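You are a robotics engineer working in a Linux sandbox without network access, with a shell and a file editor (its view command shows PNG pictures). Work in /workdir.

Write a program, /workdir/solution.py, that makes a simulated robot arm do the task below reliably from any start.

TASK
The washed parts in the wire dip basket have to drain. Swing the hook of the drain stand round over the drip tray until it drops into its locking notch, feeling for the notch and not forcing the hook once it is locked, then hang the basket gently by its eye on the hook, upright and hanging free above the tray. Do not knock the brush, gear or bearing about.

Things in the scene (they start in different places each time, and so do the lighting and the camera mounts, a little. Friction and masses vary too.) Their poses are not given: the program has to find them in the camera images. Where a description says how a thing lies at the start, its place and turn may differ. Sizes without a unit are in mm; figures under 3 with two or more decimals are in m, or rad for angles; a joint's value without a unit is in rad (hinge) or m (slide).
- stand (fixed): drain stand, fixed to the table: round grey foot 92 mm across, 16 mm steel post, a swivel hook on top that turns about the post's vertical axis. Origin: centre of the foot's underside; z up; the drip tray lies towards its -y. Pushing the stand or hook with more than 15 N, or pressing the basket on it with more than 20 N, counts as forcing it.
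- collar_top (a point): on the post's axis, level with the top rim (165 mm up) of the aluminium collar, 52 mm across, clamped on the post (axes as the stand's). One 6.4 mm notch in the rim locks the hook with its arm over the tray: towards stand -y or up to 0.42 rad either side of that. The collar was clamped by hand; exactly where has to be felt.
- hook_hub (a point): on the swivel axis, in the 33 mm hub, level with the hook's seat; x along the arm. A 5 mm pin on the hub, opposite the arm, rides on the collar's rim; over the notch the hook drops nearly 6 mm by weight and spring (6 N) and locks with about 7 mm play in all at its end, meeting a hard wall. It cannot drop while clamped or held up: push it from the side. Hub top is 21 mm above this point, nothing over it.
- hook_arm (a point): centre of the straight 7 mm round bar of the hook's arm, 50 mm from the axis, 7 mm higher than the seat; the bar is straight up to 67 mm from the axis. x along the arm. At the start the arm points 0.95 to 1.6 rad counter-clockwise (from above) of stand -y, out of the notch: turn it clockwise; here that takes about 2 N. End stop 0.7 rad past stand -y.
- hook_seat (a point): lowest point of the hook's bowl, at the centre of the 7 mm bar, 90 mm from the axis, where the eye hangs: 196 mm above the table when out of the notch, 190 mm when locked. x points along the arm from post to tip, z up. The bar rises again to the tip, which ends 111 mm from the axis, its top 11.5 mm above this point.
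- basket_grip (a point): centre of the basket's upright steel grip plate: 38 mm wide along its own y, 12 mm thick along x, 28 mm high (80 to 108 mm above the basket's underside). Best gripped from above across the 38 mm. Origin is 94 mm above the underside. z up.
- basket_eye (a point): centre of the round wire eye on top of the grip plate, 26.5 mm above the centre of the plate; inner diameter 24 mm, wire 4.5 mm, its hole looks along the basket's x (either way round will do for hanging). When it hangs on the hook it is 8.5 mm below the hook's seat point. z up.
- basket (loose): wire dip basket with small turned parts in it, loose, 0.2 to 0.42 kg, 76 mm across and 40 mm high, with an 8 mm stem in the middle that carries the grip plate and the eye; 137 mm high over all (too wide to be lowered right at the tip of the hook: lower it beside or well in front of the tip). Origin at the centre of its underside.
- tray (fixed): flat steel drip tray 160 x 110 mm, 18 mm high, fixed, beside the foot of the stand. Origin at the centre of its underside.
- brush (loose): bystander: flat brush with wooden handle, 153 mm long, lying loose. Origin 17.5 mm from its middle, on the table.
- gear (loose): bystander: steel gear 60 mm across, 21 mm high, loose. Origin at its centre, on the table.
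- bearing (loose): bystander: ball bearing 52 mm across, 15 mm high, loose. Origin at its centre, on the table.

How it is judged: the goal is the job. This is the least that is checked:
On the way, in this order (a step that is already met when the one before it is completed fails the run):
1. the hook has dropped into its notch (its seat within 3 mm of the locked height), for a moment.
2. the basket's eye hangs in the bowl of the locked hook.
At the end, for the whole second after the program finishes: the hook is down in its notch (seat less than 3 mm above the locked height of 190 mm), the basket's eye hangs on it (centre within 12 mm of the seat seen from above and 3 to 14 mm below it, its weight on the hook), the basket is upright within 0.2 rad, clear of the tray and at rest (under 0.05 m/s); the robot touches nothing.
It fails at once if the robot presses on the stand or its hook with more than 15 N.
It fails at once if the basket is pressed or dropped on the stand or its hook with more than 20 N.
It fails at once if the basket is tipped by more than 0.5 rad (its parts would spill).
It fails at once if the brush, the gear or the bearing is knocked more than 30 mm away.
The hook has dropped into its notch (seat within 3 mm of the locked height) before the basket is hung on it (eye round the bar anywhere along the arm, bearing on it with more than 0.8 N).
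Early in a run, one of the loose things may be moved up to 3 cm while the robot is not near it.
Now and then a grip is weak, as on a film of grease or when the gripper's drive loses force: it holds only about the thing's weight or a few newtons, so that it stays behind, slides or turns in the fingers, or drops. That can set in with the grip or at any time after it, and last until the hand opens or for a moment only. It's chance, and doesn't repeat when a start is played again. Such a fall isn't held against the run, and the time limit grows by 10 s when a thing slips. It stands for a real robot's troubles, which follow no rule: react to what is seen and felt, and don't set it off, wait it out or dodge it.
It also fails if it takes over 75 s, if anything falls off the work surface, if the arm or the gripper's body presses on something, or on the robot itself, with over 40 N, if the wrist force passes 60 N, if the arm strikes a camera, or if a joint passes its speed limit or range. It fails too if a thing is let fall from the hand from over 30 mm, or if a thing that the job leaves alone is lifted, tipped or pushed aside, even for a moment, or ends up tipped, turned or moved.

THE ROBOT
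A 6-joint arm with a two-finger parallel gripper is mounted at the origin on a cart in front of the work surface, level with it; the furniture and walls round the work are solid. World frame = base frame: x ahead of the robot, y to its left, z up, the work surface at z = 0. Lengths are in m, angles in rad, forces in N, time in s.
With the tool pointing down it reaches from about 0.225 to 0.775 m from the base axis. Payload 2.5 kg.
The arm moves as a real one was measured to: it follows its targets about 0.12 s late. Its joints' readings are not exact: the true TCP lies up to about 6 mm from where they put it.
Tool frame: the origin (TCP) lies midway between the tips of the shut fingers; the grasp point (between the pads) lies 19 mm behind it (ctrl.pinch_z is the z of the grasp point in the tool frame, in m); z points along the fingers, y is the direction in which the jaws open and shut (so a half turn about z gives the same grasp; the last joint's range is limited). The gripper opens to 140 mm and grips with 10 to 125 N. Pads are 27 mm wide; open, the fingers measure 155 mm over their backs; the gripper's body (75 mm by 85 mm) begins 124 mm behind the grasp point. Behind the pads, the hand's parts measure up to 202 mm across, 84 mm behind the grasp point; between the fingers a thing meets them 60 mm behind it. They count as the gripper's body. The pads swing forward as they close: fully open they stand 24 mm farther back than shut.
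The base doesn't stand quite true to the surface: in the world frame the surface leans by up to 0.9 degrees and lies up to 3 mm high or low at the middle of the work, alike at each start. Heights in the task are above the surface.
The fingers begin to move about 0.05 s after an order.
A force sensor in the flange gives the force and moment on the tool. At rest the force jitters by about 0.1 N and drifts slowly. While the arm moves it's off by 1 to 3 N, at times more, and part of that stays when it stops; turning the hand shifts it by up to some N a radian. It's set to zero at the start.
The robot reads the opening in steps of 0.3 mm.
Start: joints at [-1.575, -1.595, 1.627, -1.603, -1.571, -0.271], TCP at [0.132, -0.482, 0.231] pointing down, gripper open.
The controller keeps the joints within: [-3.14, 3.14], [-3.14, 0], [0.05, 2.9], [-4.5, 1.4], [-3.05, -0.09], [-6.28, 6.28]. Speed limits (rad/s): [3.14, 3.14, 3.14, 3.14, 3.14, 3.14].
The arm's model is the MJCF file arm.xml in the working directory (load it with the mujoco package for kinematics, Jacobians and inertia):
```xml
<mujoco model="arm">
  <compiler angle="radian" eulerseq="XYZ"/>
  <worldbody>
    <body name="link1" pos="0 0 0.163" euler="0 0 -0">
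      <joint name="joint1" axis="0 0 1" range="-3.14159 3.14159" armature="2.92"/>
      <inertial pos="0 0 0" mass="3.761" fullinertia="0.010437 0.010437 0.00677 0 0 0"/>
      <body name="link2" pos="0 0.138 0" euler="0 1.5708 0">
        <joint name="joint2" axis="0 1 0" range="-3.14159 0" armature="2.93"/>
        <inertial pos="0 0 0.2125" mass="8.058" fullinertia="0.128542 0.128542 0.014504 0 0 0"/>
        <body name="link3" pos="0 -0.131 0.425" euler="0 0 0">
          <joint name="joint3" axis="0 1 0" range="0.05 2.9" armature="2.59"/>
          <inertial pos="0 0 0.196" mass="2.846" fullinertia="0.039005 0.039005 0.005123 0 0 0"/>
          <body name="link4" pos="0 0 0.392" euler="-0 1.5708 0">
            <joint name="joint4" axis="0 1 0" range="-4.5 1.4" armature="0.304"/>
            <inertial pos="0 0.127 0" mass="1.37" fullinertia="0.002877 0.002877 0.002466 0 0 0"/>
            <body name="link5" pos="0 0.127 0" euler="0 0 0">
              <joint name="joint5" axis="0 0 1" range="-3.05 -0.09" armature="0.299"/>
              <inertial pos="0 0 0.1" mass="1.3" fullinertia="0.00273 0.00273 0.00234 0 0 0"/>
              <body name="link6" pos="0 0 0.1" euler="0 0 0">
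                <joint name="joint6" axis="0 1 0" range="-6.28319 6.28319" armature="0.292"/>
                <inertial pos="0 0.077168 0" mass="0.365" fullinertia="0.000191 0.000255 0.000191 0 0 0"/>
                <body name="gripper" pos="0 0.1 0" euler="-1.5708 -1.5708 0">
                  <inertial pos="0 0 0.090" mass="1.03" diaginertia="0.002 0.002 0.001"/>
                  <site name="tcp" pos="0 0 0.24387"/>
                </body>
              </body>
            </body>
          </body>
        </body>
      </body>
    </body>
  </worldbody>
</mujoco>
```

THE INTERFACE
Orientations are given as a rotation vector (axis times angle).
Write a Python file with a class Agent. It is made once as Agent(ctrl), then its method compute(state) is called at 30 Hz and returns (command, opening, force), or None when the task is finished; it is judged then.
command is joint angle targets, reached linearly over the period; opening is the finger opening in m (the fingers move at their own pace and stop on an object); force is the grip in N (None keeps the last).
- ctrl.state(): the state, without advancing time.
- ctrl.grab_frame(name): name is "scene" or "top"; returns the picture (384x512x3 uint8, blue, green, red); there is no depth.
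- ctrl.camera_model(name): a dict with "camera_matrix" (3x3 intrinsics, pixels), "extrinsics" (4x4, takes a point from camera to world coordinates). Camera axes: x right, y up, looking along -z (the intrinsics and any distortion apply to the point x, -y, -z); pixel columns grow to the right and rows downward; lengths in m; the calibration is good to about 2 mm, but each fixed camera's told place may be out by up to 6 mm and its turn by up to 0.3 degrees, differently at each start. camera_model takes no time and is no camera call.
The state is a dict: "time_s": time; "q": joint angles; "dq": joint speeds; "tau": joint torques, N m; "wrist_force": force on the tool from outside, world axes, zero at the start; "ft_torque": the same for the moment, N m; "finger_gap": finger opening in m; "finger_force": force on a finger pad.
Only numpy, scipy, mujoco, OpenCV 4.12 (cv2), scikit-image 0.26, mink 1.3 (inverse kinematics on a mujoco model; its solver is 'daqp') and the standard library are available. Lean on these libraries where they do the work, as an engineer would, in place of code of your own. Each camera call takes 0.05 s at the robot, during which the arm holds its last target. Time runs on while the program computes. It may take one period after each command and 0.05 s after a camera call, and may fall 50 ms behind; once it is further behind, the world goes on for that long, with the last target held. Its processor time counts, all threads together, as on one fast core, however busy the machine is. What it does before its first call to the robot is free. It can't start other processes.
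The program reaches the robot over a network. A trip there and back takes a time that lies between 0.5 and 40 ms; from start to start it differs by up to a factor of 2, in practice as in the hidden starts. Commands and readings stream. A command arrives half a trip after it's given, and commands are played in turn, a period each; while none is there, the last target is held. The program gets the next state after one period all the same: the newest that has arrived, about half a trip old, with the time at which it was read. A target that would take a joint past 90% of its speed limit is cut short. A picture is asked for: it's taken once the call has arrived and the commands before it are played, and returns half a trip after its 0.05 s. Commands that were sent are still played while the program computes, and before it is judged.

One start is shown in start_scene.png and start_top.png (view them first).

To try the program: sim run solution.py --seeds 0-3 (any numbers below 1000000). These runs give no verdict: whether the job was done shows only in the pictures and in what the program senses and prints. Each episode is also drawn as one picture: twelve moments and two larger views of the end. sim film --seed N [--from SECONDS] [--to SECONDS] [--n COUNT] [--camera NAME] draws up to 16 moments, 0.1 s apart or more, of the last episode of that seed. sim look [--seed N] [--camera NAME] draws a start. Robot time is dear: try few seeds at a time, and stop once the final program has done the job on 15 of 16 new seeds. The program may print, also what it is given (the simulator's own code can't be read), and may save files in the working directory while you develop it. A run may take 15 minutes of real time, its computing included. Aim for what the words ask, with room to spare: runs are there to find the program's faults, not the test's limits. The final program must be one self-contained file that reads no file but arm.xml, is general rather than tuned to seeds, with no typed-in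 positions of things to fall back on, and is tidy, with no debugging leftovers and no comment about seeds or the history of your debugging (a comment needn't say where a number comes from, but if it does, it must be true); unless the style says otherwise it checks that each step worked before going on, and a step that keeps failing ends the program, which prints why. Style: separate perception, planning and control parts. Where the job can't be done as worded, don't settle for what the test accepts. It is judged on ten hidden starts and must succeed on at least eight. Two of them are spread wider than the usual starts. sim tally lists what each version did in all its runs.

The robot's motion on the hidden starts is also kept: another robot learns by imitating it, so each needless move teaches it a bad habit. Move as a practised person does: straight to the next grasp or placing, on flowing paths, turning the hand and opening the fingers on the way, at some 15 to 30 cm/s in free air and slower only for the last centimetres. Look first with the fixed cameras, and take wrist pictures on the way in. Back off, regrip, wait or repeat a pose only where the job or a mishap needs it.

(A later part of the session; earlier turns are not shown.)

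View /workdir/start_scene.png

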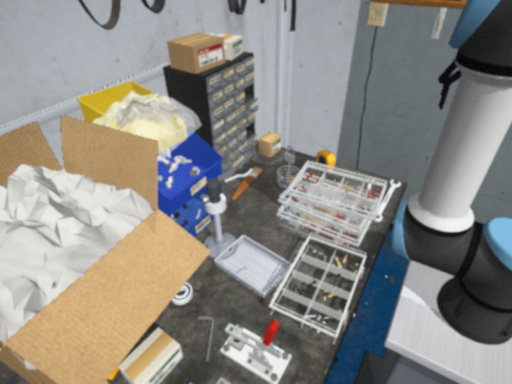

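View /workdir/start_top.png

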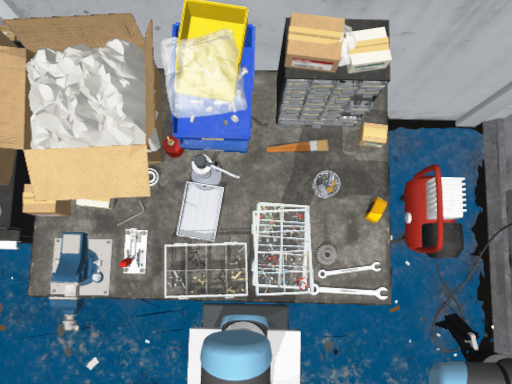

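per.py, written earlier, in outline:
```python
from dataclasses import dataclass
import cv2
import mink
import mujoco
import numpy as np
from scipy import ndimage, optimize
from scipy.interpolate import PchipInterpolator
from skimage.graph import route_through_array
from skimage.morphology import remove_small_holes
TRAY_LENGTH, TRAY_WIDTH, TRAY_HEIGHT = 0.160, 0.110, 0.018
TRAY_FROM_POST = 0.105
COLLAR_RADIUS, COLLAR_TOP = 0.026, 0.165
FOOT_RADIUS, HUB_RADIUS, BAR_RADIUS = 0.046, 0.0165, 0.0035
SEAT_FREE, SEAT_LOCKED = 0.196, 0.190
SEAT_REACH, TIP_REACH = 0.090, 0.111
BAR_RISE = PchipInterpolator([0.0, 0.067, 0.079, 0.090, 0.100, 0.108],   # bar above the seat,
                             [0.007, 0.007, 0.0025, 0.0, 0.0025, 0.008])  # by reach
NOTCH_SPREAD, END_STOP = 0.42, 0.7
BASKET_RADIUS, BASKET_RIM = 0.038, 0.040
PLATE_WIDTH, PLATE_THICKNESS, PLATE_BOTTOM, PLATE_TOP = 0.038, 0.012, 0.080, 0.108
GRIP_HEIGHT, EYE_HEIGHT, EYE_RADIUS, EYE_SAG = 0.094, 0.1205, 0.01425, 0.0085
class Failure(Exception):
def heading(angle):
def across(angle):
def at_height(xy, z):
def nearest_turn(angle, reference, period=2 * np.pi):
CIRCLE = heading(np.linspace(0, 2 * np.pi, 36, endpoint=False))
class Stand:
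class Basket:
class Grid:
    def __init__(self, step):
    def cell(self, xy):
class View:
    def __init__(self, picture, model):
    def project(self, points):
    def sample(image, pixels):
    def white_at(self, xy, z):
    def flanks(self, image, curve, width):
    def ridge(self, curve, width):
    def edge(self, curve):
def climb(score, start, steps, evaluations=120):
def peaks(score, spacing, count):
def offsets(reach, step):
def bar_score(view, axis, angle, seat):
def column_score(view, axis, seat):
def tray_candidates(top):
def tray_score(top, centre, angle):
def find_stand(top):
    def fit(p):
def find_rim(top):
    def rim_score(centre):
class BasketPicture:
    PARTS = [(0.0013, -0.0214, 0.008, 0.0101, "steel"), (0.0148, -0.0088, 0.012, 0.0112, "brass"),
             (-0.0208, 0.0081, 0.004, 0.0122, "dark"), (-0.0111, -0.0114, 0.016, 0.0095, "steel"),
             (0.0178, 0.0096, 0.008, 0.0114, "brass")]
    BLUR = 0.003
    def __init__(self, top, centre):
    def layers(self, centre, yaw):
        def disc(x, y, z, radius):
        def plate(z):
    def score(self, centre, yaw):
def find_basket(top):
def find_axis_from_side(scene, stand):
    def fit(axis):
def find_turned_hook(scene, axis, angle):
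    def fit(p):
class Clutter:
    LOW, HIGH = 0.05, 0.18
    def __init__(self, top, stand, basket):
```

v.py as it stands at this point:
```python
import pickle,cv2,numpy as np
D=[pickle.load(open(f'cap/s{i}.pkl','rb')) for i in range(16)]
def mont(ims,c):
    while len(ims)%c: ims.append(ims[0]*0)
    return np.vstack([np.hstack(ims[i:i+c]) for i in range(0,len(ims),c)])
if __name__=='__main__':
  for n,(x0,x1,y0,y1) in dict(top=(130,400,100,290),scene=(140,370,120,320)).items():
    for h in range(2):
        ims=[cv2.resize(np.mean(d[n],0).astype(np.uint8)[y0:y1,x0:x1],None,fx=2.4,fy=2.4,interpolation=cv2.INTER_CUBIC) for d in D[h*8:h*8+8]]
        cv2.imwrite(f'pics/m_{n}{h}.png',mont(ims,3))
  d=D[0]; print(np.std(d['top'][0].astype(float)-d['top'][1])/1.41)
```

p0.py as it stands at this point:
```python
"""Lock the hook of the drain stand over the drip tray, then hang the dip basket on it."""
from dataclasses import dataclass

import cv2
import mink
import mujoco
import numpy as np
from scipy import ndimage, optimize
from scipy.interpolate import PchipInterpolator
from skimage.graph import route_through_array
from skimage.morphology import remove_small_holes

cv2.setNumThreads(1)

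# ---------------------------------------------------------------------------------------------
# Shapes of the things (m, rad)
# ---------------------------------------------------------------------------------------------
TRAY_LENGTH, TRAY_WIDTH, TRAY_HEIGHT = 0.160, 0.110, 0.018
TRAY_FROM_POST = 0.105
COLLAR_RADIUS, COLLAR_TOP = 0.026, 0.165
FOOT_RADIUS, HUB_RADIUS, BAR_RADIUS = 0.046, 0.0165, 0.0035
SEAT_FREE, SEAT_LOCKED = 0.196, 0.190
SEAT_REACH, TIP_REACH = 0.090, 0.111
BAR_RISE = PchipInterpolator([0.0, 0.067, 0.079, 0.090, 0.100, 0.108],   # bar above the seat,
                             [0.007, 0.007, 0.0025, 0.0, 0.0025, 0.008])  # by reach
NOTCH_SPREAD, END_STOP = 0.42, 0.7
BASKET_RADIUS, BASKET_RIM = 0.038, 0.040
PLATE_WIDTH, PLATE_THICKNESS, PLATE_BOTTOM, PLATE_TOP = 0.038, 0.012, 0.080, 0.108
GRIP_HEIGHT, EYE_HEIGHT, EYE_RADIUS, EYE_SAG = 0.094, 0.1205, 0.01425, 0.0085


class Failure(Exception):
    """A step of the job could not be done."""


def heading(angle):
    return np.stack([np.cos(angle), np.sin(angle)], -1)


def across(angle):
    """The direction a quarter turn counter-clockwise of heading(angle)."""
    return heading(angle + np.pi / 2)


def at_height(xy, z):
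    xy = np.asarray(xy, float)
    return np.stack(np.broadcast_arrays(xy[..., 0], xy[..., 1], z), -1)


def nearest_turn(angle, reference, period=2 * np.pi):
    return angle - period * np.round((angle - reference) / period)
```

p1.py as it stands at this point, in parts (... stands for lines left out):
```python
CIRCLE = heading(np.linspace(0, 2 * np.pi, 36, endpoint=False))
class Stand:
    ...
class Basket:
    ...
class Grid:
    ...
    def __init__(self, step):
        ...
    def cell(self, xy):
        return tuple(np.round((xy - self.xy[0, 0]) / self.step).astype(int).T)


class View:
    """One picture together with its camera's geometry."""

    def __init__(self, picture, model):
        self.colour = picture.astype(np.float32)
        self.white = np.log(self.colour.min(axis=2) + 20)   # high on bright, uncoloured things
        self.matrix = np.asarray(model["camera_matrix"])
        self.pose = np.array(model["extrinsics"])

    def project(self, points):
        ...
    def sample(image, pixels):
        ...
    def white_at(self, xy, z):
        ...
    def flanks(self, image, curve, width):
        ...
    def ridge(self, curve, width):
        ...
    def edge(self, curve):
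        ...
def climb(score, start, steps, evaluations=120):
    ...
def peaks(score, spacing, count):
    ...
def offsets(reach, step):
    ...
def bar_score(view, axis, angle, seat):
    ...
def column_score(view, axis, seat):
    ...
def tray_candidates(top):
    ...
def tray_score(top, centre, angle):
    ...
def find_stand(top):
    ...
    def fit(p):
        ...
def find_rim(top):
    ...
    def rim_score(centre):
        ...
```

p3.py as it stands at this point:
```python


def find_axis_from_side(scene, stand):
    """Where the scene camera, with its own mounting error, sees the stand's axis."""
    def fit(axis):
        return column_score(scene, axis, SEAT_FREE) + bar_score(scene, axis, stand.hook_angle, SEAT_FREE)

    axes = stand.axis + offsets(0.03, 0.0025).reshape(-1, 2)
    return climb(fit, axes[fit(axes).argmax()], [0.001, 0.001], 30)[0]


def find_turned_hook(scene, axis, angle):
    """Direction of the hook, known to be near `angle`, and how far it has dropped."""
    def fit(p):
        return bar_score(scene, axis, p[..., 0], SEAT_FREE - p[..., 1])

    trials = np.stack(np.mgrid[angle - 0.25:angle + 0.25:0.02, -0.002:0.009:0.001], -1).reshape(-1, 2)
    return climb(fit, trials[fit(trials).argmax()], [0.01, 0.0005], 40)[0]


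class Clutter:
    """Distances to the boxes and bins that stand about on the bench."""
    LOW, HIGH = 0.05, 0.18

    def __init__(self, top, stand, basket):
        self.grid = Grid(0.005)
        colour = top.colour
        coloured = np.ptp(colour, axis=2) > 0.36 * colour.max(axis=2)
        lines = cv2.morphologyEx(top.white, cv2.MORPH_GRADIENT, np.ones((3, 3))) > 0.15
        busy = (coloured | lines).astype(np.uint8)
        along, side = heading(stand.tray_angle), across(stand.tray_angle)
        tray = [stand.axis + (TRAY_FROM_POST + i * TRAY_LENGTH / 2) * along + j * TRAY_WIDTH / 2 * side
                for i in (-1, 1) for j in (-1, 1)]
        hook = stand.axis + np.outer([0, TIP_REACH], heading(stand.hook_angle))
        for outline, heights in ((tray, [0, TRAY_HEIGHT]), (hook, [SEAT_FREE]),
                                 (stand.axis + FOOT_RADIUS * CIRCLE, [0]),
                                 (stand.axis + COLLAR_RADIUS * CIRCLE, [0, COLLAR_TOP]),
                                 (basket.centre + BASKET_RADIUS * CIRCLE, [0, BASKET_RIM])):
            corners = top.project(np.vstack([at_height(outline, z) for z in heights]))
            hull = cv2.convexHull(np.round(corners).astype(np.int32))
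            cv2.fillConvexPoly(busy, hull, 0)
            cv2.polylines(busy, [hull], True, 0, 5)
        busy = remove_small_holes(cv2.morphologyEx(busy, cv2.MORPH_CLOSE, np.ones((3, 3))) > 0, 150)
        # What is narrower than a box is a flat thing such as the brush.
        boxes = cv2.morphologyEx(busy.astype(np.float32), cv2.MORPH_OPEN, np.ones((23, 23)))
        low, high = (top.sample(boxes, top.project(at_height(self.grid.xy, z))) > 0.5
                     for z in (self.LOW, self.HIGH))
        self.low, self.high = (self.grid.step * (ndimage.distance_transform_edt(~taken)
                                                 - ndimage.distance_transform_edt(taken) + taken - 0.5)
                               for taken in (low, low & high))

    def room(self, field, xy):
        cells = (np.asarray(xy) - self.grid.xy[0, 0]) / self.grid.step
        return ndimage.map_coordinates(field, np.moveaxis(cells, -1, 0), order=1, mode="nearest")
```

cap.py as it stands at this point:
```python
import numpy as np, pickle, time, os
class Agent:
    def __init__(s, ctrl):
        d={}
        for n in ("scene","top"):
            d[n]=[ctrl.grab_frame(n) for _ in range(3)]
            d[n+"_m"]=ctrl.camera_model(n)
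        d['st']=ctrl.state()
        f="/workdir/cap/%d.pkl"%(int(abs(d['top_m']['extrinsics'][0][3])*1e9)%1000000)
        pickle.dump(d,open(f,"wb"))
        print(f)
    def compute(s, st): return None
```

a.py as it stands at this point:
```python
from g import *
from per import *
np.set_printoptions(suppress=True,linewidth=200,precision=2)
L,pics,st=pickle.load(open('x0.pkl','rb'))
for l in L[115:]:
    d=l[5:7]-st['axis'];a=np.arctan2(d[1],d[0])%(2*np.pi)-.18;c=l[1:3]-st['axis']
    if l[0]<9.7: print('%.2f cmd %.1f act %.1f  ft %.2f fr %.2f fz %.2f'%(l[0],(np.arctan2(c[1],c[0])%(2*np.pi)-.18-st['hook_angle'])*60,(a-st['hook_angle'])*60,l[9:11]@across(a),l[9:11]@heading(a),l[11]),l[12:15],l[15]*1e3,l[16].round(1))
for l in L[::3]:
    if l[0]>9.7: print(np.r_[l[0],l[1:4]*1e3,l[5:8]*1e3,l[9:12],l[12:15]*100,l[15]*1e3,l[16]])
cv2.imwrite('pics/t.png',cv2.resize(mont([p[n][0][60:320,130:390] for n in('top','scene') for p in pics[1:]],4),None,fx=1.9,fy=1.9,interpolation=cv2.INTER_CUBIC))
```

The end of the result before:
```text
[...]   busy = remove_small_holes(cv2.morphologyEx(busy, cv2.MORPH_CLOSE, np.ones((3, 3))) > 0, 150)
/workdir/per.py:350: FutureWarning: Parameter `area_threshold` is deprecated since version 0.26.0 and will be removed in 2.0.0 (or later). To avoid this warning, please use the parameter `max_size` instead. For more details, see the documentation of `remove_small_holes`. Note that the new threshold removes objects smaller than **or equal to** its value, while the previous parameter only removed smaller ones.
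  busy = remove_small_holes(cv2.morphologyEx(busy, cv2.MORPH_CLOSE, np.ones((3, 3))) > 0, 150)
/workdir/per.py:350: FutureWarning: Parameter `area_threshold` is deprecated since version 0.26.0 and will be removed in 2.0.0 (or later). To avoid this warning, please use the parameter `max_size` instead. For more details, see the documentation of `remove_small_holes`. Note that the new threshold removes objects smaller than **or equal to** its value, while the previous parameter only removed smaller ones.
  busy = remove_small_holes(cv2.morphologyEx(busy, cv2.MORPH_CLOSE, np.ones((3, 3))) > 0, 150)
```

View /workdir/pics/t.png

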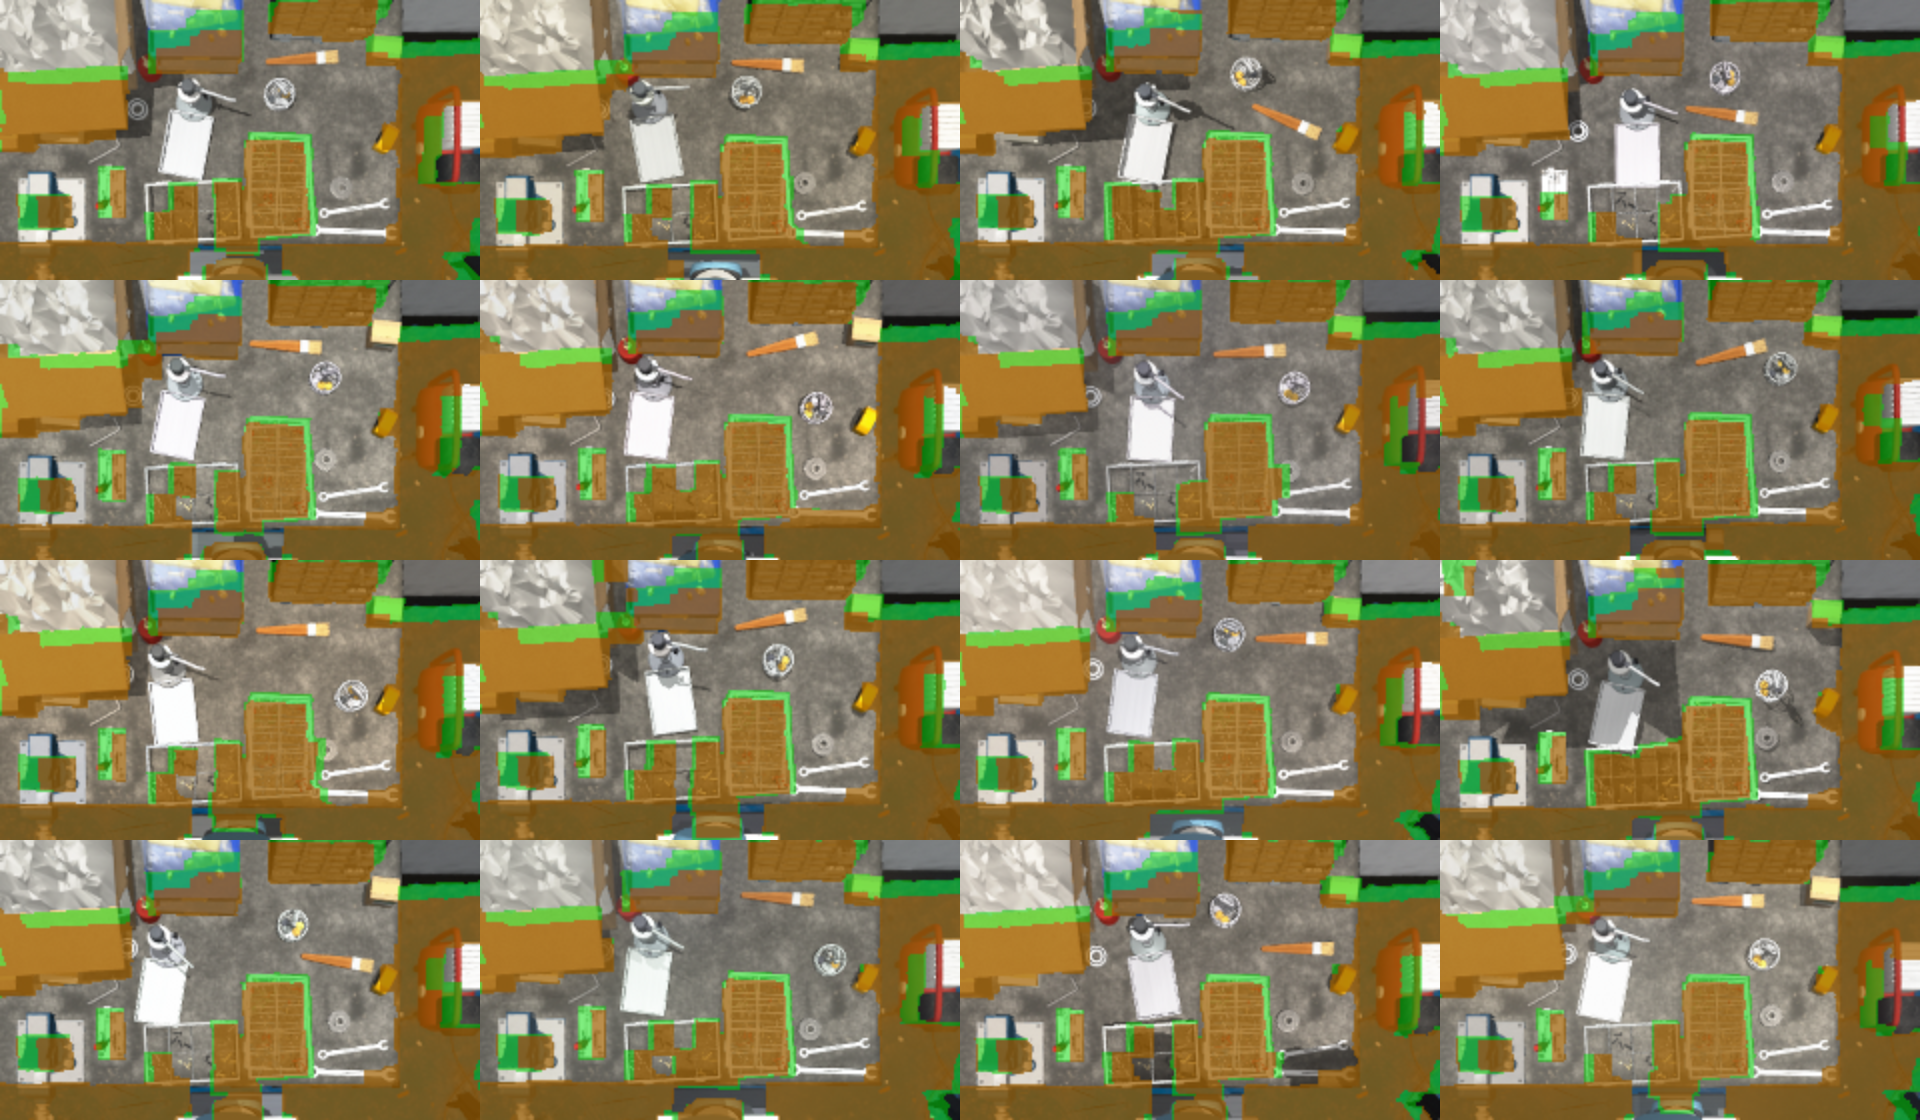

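```bash
cd /workdir; sed -i 's/> 0, 150)/> 0,\n                                  max_size=150)/' p3.py
python3 - <<'E'
s=open('p0.py').read()
s=s.replace('''

class Failure''','''
# All poses are in the bench frame, whose z = 0 is the work surface. This takes it to the base frame.
BENCH = mink.SE3.from_rotation_and_translation(mink.SO3.from_x_radians(0.011), np.array([0, 0, 0.002]))


class Failure''',1)
open('p0.py','w').write(s)
s=open('p1.py').read()
s=s.replace('self.pose = np.array(model["extrinsics"])','self.pose = BENCH.inverse().as_matrix() @ model["extrinsics"]')
s=s.replace('def __init__(self, picture, model):','def __init__(self, picture, model, shift=(0, 0)):').replace('@ model["extrinsics"]\n','@ model["extrinsics"]\n        self.pose[:2, 3] += shift\n')
open('p1.py','w').write(s)
s=open('p3.py').read()
s=s.replace('''class Clutter''','''def find_raised_eye(scene, eye, angle):
    """How far the eye of the raised basket lies from `eye`: along `angle`, and upwards."""
    def fit(p):
        centre = eye[:2] + p[..., :1] * heading(angle)
        rim = at_height(centre[..., None, :] + (BASKET_RADIUS - 0.001) * CIRCLE,
                        eye[2] + p[..., 1:] - EYE_HEIGHT + BASKET_RIM)
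        return scene.ridge(rim, 1.8)

    trials = np.stack(np.mgrid[-0.02:0.021:0.002, -0.04:0.013:0.002], -1).reshape(-1, 2)
    best, clarity = climb(fit, trials[fit(trials).argmax()], [0.001, 0.001], 30)
    print('DBG raised', (best * 1e3).round(1), round(clarity, 2))
    return best if clarity > 0.15 else None


class Clutter''')
open('p3.py','w').write(s)
E
cat > p4.py <<'E'


# ---------------------------------------------------------------------------------------------
# Planning
# ---------------------------------------------------------------------------------------------
PERIOD = 1 / 30
Z, YAW, PITCH, ROLL, OPENING = range(2, 7)   # a pose: grasp point, turn of the hand, finger opening
FREE_SPEED, CARRY_SPEED, TURN_SPEED = 0.28, 0.22, 1.8
PAD_HALF_WIDTH = 0.0135
PUSH_REACH, PUSH_HEIGHT = 0.060, 0.204
PUSH_OFFSET = PAD_HALF_WIDTH + BAR_RADIUS
ENTRY_REACH = TIP_REACH + PAD_HALF_WIDTH + 0.009
EYE_OVER_GRIP = EYE_HEIGHT - GRIP_HEIGHT


def pose(xy, z, yaw, pitch=0.0, roll=0.0, opening=0.0):
    return np.array([*xy, z, yaw, pitch, roll, opening])


def altered(base, index, value):
    result = base.copy()
    result[index] = value
    return result


def trajectory(start, legs, blend=0.35):
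    """One pose per period along legs of (pose, speed), with corners and ends rounded."""
    poses, times = [start], [0.0]
    for end, speed in legs:
        step = end - poses[-1]
        times.append(times[-1] + max(np.linalg.norm(step[:3]) / speed,
                                     np.linalg.norm(step[YAW:OPENING]) / TURN_SPEED, 1e-6))
        poses.append(end)
    window = np.hanning(max(3, round(blend / PERIOD)) + 2)[1:-1] ** 0.5
    ticks = np.arange(-len(window) / 2, times[-1] / PERIOD + len(window) / 2 + 1) * PERIOD
    samples = np.stack([np.interp(ticks, times, column) for column in np.transpose(poses)], -1)
    return ndimage.convolve1d(samples, window / window.sum(), axis=0, mode="nearest")[1:]


def route(grid, room, start, goal):
    """A short, smooth way over the bench that keeps some room to spare wherever it can."""
    cost = 1 + (np.clip(0.025 - room, 0, None) / 0.012) ** 2
    cells, _ = route_through_array(cost, grid.cell(start), grid.cell(goal))
    points = np.vstack([start, grid.xy[tuple(np.transpose(cells))][1:-1], goal])

    def price(line):
        return cost[grid.cell(line)][1:] @ np.linalg.norm(np.diff(line, axis=0), axis=1)

    first = 0
    while first < len(points) - 1:
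        for last in range(len(points) - 1, first, -1):
            chord = np.linspace(points[first], points[last], last - first + 1)
            if last - first < 4 or price(chord) <= 1.03 * price(points[first:last + 1]):
                break
        points[first:last + 1], first = chord, last
    padded = np.pad(points, ((10, 10), (0, 0)), mode="reflect", reflect_type="odd")
    return ndimage.gaussian_filter1d(padded, 2.5, axis=0)[10:-10]


def legs_along(points, start, end, speed):
    """Legs over the points; the hand turns and opens in the middle of the way."""
    share = np.r_[0, np.cumsum(np.linalg.norm(np.diff(points, axis=0), axis=1))]
    share = np.clip((share / max(share[-1], 1e-9) - 0.15) / 0.6, 0, 1)
    return [(altered(start + s * (end - start), slice(2), xy), speed) for xy, s in zip(points, share)]


class Sweep:
    """The arc on which the edges of the shut fingers push the hook's bar clockwise."""

    def __init__(self, stand, hand_yaw):
        self.stand = stand
        self.twist = nearest_turn(stand.hook_angle + np.pi / 2, hand_yaw + 0.5, np.pi) - stand.hook_angle

    def pose(self, angle):
        xy = self.stand.axis + PUSH_REACH * heading(angle) + PUSH_OFFSET * across(angle)
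        return pose(xy, PUSH_HEIGHT, angle + self.twist)

    def arc(self, first, last, speed):
        return [(self.pose(a), speed) for a in np.linspace(first, last, 30)[1:]]

    def run_up(self, clutter):
        """The angle behind the bar at which the fingers come down, sharing the room that there is."""
        room = clutter.room(clutter.high, self.pose(self.stand.hook_angle)[None, :2])[0] - PAD_HALF_WIDTH
        return self.stand.hook_angle + np.clip(0.55 * room, 0.009, 0.016) / PUSH_REACH


def touched_angle(stand, finger):
    """Direction of the bar when the fingers at `finger` touch it."""
    arm = finger - stand.axis
    angle = np.arctan2(arm[1], arm[0]) - np.arcsin(PUSH_OFFSET / np.linalg.norm(arm))
    return nearest_turn(angle, stand.tray_angle)


def camera_error(axis, touches):
    """The shift from seen to felt places, from touches of (finger, seen angle of the bar, doubt)."""
    rows = [across(angle) / doubt for _, angle, doubt in touches]
    gaps = [((finger - axis) @ across(angle) - PUSH_OFFSET) / doubt for finger, angle, doubt in touches]
    print('DBG gaps', [round(g * t[2] * 1e3, 1) for g, t in zip(gaps, touches)])
    return np.linalg.lstsq(np.vstack([rows, np.eye(2) / 0.004]), np.r_[gaps, 0, 0], rcond=None)[0]


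def hand_outline(grasp):
    """Outermost points of finger links, knuckles and body seen from above, about the grasp point."""
    opening = grasp[OPENING]
    sections = ((0.014, 0.025 + opening / 2, 0.05), (0.016, 0.066 + 0.3 * opening, 0.09),
                (0.038, 0.030, 0.13))
    lean = np.sin([grasp[PITCH], -grasp[ROLL]])
    local = [np.array([i * x, j * y]) + height * lean
             for x, y, height in sections for i in (-1, 1) for j in (-1, 1)]
    return local @ np.array([heading(grasp[YAW]), across(grasp[YAW])])


def plan_grasp(basket, clutter, hand_yaw):
    """The grip across the plate: upright, or narrower and leaning where clutter stands close."""
    def cost(grasp):
        room = clutter.room(clutter.high, basket.centre + hand_outline(grasp)).min()
        return (40 * max(0.008 - room, 0) + np.hypot(0.6 * grasp[PITCH], grasp[ROLL])
                - 2 * grasp[OPENING])

    yaw = nearest_turn(basket.yaw, hand_yaw, np.pi)
    upright = pose(basket.centre, GRIP_HEIGHT, yaw, opening=0.064)
    return min([upright] + [pose(basket.centre, GRIP_HEIGHT, yaw, *lean, 0.054)
                            for lean in offsets(0.24, 0.06).reshape(-1, 2)], key=cost)


def plan_approach(start, grasp, clutter):
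    """Legs from `start` to above the basket and down along the fingers."""
    grid = clutter.grid
    room = np.min([ndimage.shift(clutter.high, -point / grid.step, order=0, mode="nearest")
                   for point in hand_outline(grasp)[4:8]], axis=0)
    up = np.zeros(7)
    up[:3] = [*(np.tan(grasp[PITCH]) * heading(grasp[YAW]) - np.tan(grasp[ROLL]) / 3 * across(grasp[YAW])), 1]
    above = grasp + 0.1 * up
    return (legs_along(route(grid, room, start[:2], above[:2]), start, above, FREE_SPEED)
            + [(grasp + 0.02 * up, 0.15), (grasp, 0.08)])


def eye_pose(stand, held, reach, height):
    """The pose, with the hand turned like `held`, that puts the eye at a reach along the hook."""
    return pose(stand.axis + reach * heading(stand.hook_angle), SEAT_LOCKED + height - EYE_OVER_GRIP,
                nearest_turn(stand.hook_angle, held[YAW], np.pi), held[PITCH])


def plan_carry(grasp, stand, clutter):
    """Legs that lift the basket and take it round the clutter to just before the hook's tip."""
    entry = eye_pose(stand, grasp, ENTRY_REACH, BAR_RISE(TIP_REACH - BAR_RADIUS))
    lifted = pose(grasp[:2], entry[Z], grasp[YAW], grasp[PITCH], grasp[ROLL])
    from_post = clutter.grid.xy - stand.axis
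    along = np.clip(from_post @ heading(stand.hook_angle), 0, TIP_REACH)
    from_hook = np.linalg.norm(from_post - along[..., None] * heading(stand.hook_angle), axis=-1)
    room = np.min([clutter.low - BASKET_RADIUS, from_hook - 0.032,
                   np.linalg.norm(from_post, axis=-1) - 0.085], axis=0)
    return legs_along(route(clutter.grid, room, grasp[:2], entry[:2]), lifted, entry, CARRY_SPEED)


def plan_threading(stand, held, slip):
    """Legs that lead the eye over the tip and down the bar to above the seat."""
    return [(eye_pose(stand, held, reach - slip[0], height - slip[1]), speed)
            for reach, height, speed in ((TIP_REACH + 0.009, 0.008, 0.06), (TIP_REACH - 0.006, 0.007, 0.018),
                                         (SEAT_REACH + 0.004, 0.001, 0.03), (SEAT_REACH, -0.002, 0.02))]
E
cat > p5.py <<'E'


# ---------------------------------------------------------------------------------------------
# Control
# ---------------------------------------------------------------------------------------------
GRIP_FORCE = 30.0
SENSOR_LEVER = 0.225
ATTEMPTS = 3


class Arm:
    """Turns poses into joint commands and keeps the recent readings."""

    def __init__(self, ctrl):
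        model = mujoco.MjModel.from_xml_path("arm.xml")
        self.ordered, self.measured = mink.Configuration(model), mink.Configuration(model)
        self.task = mink.FrameTask("tcp", "site", position_cost=1.0, orientation_cost=1.0)
        self.pinch = mink.SE3.from_translation(np.array([0, 0, ctrl.pinch_z]))
        self.places, self.forces = [], []
        state = ctrl.state()
        self.ordered.update(state["q"])
        self.sense(state)
        self.target = pose(self.place[:2], self.place[Z], self.hand().rotation().compute_yaw_radians(),
                           opening=self.gap)

    def hand(self):
        return BENCH.inverse() @ self.measured.get_transform_frame_to_world("tcp", "site") @ self.pinch

    def sense(self, state):
        self.measured.update(state["q"])
        self.place, self.gap = self.hand().translation(), state["finger_gap"]
        # Sideways forces at the fingers show far more cleanly in the moment than in the force.
        moment = state["ft_torque"]
        self.forces.append([-moment[1] / SENSOR_LEVER, moment[0] / SENSOR_LEVER, state["wrist_force"][2]])
        self.places.append(self.place)

    def force(self, periods=1):
        return np.mean(self.forces[-periods:], axis=0)

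    def command(self, target):
        self.target = target
        turn = mink.SO3.from_rpy_radians(np.pi + target[ROLL], target[PITCH], target[YAW])
        hand = mink.SE3.from_rotation_and_translation(turn, target[:3])
        self.task.set_target(BENCH @ hand @ self.pinch.inverse())
        for _ in range(2):
            step = mink.solve_ik(self.ordered, [self.task], 1.0, "daqp", damping=1e-6, limits=[])
            self.ordered.integrate_inplace(step, 1.0)
        return self.ordered.q, target[OPENING], GRIP_FORCE

    def move(self, legs, until=None, blend=0.35):
        """Follows the legs; True if `until` cut the move short."""
        for target in trajectory(self.target, legs, blend):
            if until and until():
                return True
            yield self.command(target)
        return False

    def hold(self, seconds, until=None):
        for _ in range(round(seconds / PERIOD)):
            if until and until():
                return True
            yield self.command(self.target)
        return False

    def halt(self, place):
        """Takes back the commands that run ahead of the arm."""
        yield self.command(altered(self.target, slice(3), place))

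    def fingers(self, opening, seconds):
        for gap in np.linspace(self.gap, opening, round(seconds / PERIOD) + 1)[1:]:
            yield self.command(altered(self.target, OPENING, gap))

    def bump(self, limit):
        """A test for a change of force by more than `limit` from now on."""
        rest = self.force(4)
        return lambda: np.linalg.norm(self.force() - rest) > limit


class Agent:
    def __init__(self, ctrl):
        self.ctrl = ctrl
        self.arm = Arm(ctrl)
        self.shifts = {"top": np.zeros(2), "scene": np.zeros(2)}   # corrections of the cameras' places
        self.stand = self.clutter = None
        self.steps = self.job()

    def compute(self, state):
        self.arm.sense(state)
        try:
            return next(self.steps, None)
        except Failure as reason:
            print(f"Stopped: {reason}.")
            return None

    def look(self, name):
        return View(self.ctrl.grab_frame(name), self.ctrl.camera_model(name), self.shifts[name])

    def shift_all(self, shift):
        """Moves the cameras and all that they have seen."""
        self.shifts = {name: old + shift for name, old in self.shifts.items()}
        self.stand.axis = self.stand.axis + shift
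        self.clutter.grid.xy += shift

    def job(self):
        self.survey()
        yield from self.lock_hook()
        clear = altered(self.arm.target, slice(2), self.arm.target[:2] + 0.015 * across(self.stand.hook_angle))
        basket = find_basket(self.look("top"))
        grasp = plan_grasp(basket, self.clutter, clear[YAW])
        print('DBG grasp', grasp.round(3))
        arm = self.arm
        yield from arm.move(plan_approach(clear, grasp, self.clutter))
        yield from arm.fingers(0.025, 0.25)
        yield from arm.hold(0.1)
        print('DBG gap', arm.gap)
        yield from arm.move(plan_carry(grasp, self.stand, self.clutter))
        yield from arm.hold(0.15)
        slip = find_raised_eye(self.look("scene"), arm.target[:3] + [0, 0, EYE_OVER_GRIP], self.stand.hook_angle)
        if (yield from arm.move(plan_threading(self.stand, arm.target, np.zeros(2)), arm.bump(4), 0.15)):
            raise Failure('blocked')
        rest = arm.force(8)
        hit = yield from arm.move([(altered(arm.target, Z, arm.target[Z] - 0.016), 0.007)], lambda: arm.force(2)[Z] - rest[Z] > 1.7, 0.1)
        print('DBG seat', hit, (arm.place[Z] + EYE_OVER_GRIP - SEAT_LOCKED) * 1e3)
        yield from arm.halt(arm.place)
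        yield from arm.hold(0.2)
        yield from arm.fingers(0.056, 0.35)
        yield from arm.move([(altered(arm.target, Z, arm.target[Z] + 0.09), 0.15)])
        yield from arm.hold(0.1)
        find_raised_eye(self.look("scene"), at_height(self.stand.axis + SEAT_REACH * heading(self.stand.hook_angle), SEAT_LOCKED - EYE_SAG), self.stand.hook_angle)

    def survey(self):
        top, scene = self.look("top"), self.look("scene")
        self.stand = find_stand(top)
        self.clutter = Clutter(top, self.stand, find_rim(top)[0])
        disagreement = find_axis_from_side(scene, self.stand) - self.stand.axis
        self.shifts["scene"] = -disagreement
        self.shift_all(0.4 * disagreement)
        print('DBG', self.stand, (disagreement * 1e3).round(1))

    def lock_hook(self):
        arm, stand = self.arm, self.stand
        sweep = Sweep(stand, arm.target[YAW])
        first = sweep.run_up(self.clutter)
        behind = sweep.pose(first)
        yield from arm.move([(altered(behind, Z, PUSH_HEIGHT + 0.05), FREE_SPEED), (behind, 0.09)])
        rest = arm.force(4)

        def push():
            return (arm.force() - rest)[:2] @ across(touched_angle(stand, arm.place[:2]))

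        touches, drag = [], []

        def at_wall():
            if not touches and push() > 0.7:
                touches.append((arm.places[-2][:2], stand.hook_angle, 0.0008))
            if touches:
                drag.append(push())
            return push() > 4.5

        met = stand.hook_angle - 0.15
        near = min(met, stand.tray_angle + NOTCH_SPREAD + 0.15)
        hit = yield from arm.move(sweep.arc(first, met, 0.03) + sweep.arc(met, near, 0.06)
                                  + sweep.arc(near, stand.tray_angle - END_STOP - 0.15, 0.016), at_wall, 0.2)
        wall = arm.places[-3]
        yield from arm.halt(wall)
        yield from arm.hold(0.2)
        felt = touched_angle(stand, wall[:2])
        seen, drop = find_turned_hook(self.look("scene"), stand.axis, felt)
        error = camera_error(stand.axis, touches + [(wall[:2], seen, 0.0012)])
        print('DBG lock', hit, np.round([felt - stand.tray_angle, seen - stand.tray_angle, drop * 1e3, np.median(drag)], 3), (error * 1e3).round(1))
        self.shift_all(error)
        stand.hook_angle = touched_angle(stand, wall[:2]) + 0.01
E
sed -i 's/def __init__(self, top, stand, basket):/def __init__(self, top, stand, basket_centre):/; s/(basket.centre + BASKET_RADIUS/(basket_centre + BASKET_RADIUS/' p3.py
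cat > dbg.py <<'E'


import pickle
_A=Agent
class Agent(_A):
    def __init__(s,ctrl):
        s.L=[];s.P=[];super().__init__(ctrl);s.t=0
        s.fn='/workdir/cap/%d.pkl'%(int(abs(ctrl.camera_model('top')['extrinsics'][0][3])*1e9)%1000000);print(s.fn)
    def look(s,n):
        v=super().look(n);s.P.append((n,s.t,v.colour.astype(np.uint8),s.ctrl.camera_model(n),s.shifts[n].copy(),s.arm.target.copy(),s.stand and dict(vars(s.stand))));return v
    def compute(s,st):
        s.t=st['time_s'];r=super().compute(st)
        s.L.append(np.r_[s.t,s.arm.target,s.arm.place,s.arm.force(),st['wrist_force'][:2],st['finger_gap'],st['finger_force']])
        if r is None or len(s.L)%15==0 or np.linalg.norm(st['wrist_force'])>20: pickle.dump((s.L,s.P,s.stand and vars(s.stand)),open(s.fn,'wb'))
        return r
E
cat > run.sh <<'E'
cd /workdir; cat p0.py p1.py p2.py p3.py p4.py p5.py > per.py; cat per.py dbg.py $2 > dev.py
sim run dev.py --seeds $1 > log.txt; cat log.txt >> all.txt
python3 - <<'F'
import re,os
for s,f in re.findall(r'seed (\d+):.*?(/workdir/cap/\d+.pkl)',open('log.txt').read(),re.S):
    if os.path.exists(f): os.rename(f,'cap/r%s.pkl'%s)
F
grep -v 'cap/\|printed' log.txt | sed 's/peaks.*limit)//; s/np.float64//g'
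E
bash run.sh 0-1
```

```text
seed 0: ran (19.57 s, 0.41 s of it while the program computed)
  : {'wrist_N': 5.55, 'joint_speed': 0.7}
    DBG stand [1.47 2.62]
    DBG rim [0.71 0.18 0.33]
    DBG Stand(axis=array([0.59137021, 0.11469701]), tray_angle=(2.9588688415926607), hook_angle=(4.429677917017045)) [-7.4 -4.5]
    DBG gaps [(-1.3), (1.8)]
    DBG lock True [ 4.000e-03 -2.700e-02  5.024e+00  1.951e+00] [-1.6 -1.4]
    DBG rim [0.79 0.4  0.38]
    DBG basket [ 0.6159 -0.1234  5.396 ] 1.44 [ 1.2 -0.6]
    DBG grasp [ 0.615 -0.123  0.094 -0.887  0.     0.     0.064]
    DBG gap 0.0371
    DBG raised [3.3 0. ] 0.36
    DBG seat True -9.463095665177946
    DBG raised [ 2.5 -2.4] 0.43
seed 1: ran (19.33 s, 0.3 s of it while the program computed)
  : {'wrist_N': 5.05, 'joint_speed': 0.65}
    DBG stand [1.85 2.36]
    DBG rim [0.73 0.34 0.33]
    DBG Stand(axis=array([0.58970204, 0.17607468]), tray_angle=(3.318491373324321), hook_angle=(4.779956010532307)) [ 5.5 -3.7]
    DBG gaps [(1.4), (9.9)]
    DBG lock True [ 0.145 -0.025  5.268  2.462] [ 2.  -8.9]
    DBG rim [0.76 0.34 0.3 ]
    DBG basket [ 0.6503 -0.0904  3.2508] 1.26 [ 0.7 -0.5]
    DBG grasp [ 0.65  -0.09   0.094  0.109  0.     0.     0.054]
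    DBG gap 0.0371
    DBG raised [1.3 4. ] 0.31
    DBG seat True -9.859005192170006
    DBG raised [-0.6 -0.6] 0.34
seed 0 drawn, picture: /workdir/pics/film_20_0.png
seed 1 drawn, picture: /workdir/pics/film_20_1.png
2 run
```

View /workdir/pics/film_20_1.png

```bash
cd /workdir; cat > a.py <<'E'
import sys,pickle
from per import *
from v import mont
rows=[]
for s in sys.argv[1:]:
    L,P,st=pickle.load(open(f'cap/r{s}.pkl','rb'));L=np.array(L)
    im=np.full((330,1920,3),255,np.uint8);t=L[:,0];X=(t-3)/(t[-1]-3)*1900
    for f in range(-6,13,2): cv2.line(im,(0,210-f*16),(1920,210-f*16),(200,)*3 if f else (0,0,0));cv2.putText(im,str(f),(0,210-f*16),0,.4,(0,0,0))
    for k in range(3,int(t[-1])+1): cv2.putText(im,'|%d'%k,(int((k-3)/(t[-1]-3)*1900),325),0,.5,(0,0,0))
    d=L[:,8:10]-st['axis'];a=np.arctan2(d[:,1],d[:,0])-.276*(L[:,16]<.005)
    for y,c in(((L[:,11:13]*across(a)).sum(1),(0,0,255)),((L[:,11:13]*heading(a)).sum(1),(0,160,0)),(L[:,13],(255,0,0)),(L[:,16]*150,(0,160,255))):
        cv2.polylines(im,[np.c_[X,210-y*16].astype(np.int32)],False,c,1,cv2.LINE_AA)
    rows.append(im);cr=[]
    for n,tt,pic,m,sh,tg,S in P[2:]:
        if n!='scene': continue
        v=View(pic,m,sh);c=v.project(at_height(S['axis']+.07*heading(st['hook_angle']),.16)).round()
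        o=cv2.resize(cv2.getRectSubPix(pic,(81,81),tuple(c)),None,fx=4,fy=4,interpolation=cv2.INTER_CUBIC)[:320,:320].copy();cr.append(o.copy())
        r=np.linspace(.03,.108,8)
        for Q in(at_height(S['axis']+np.outer(r,heading(st['hook_angle'])),.19+BAR_RISE(r)),at_height(S['axis']+.026*CIRCLE[::2],.165),at_height(tg[:2]+.037*CIRCLE[::2],tg[2]-.054)):
            for u in (v.project(Q)-c+40.5)*4: cv2.circle(o,tuple(u.astype(int)),1,(0,0,255),-1)
        cr.append(o)
    rows.append(mont(cr[:6],6))
cv2.imwrite('pics/t.png',np.vstack(rows))
E
python3 a.py 0 1
```

View /workdir/pics/t.png

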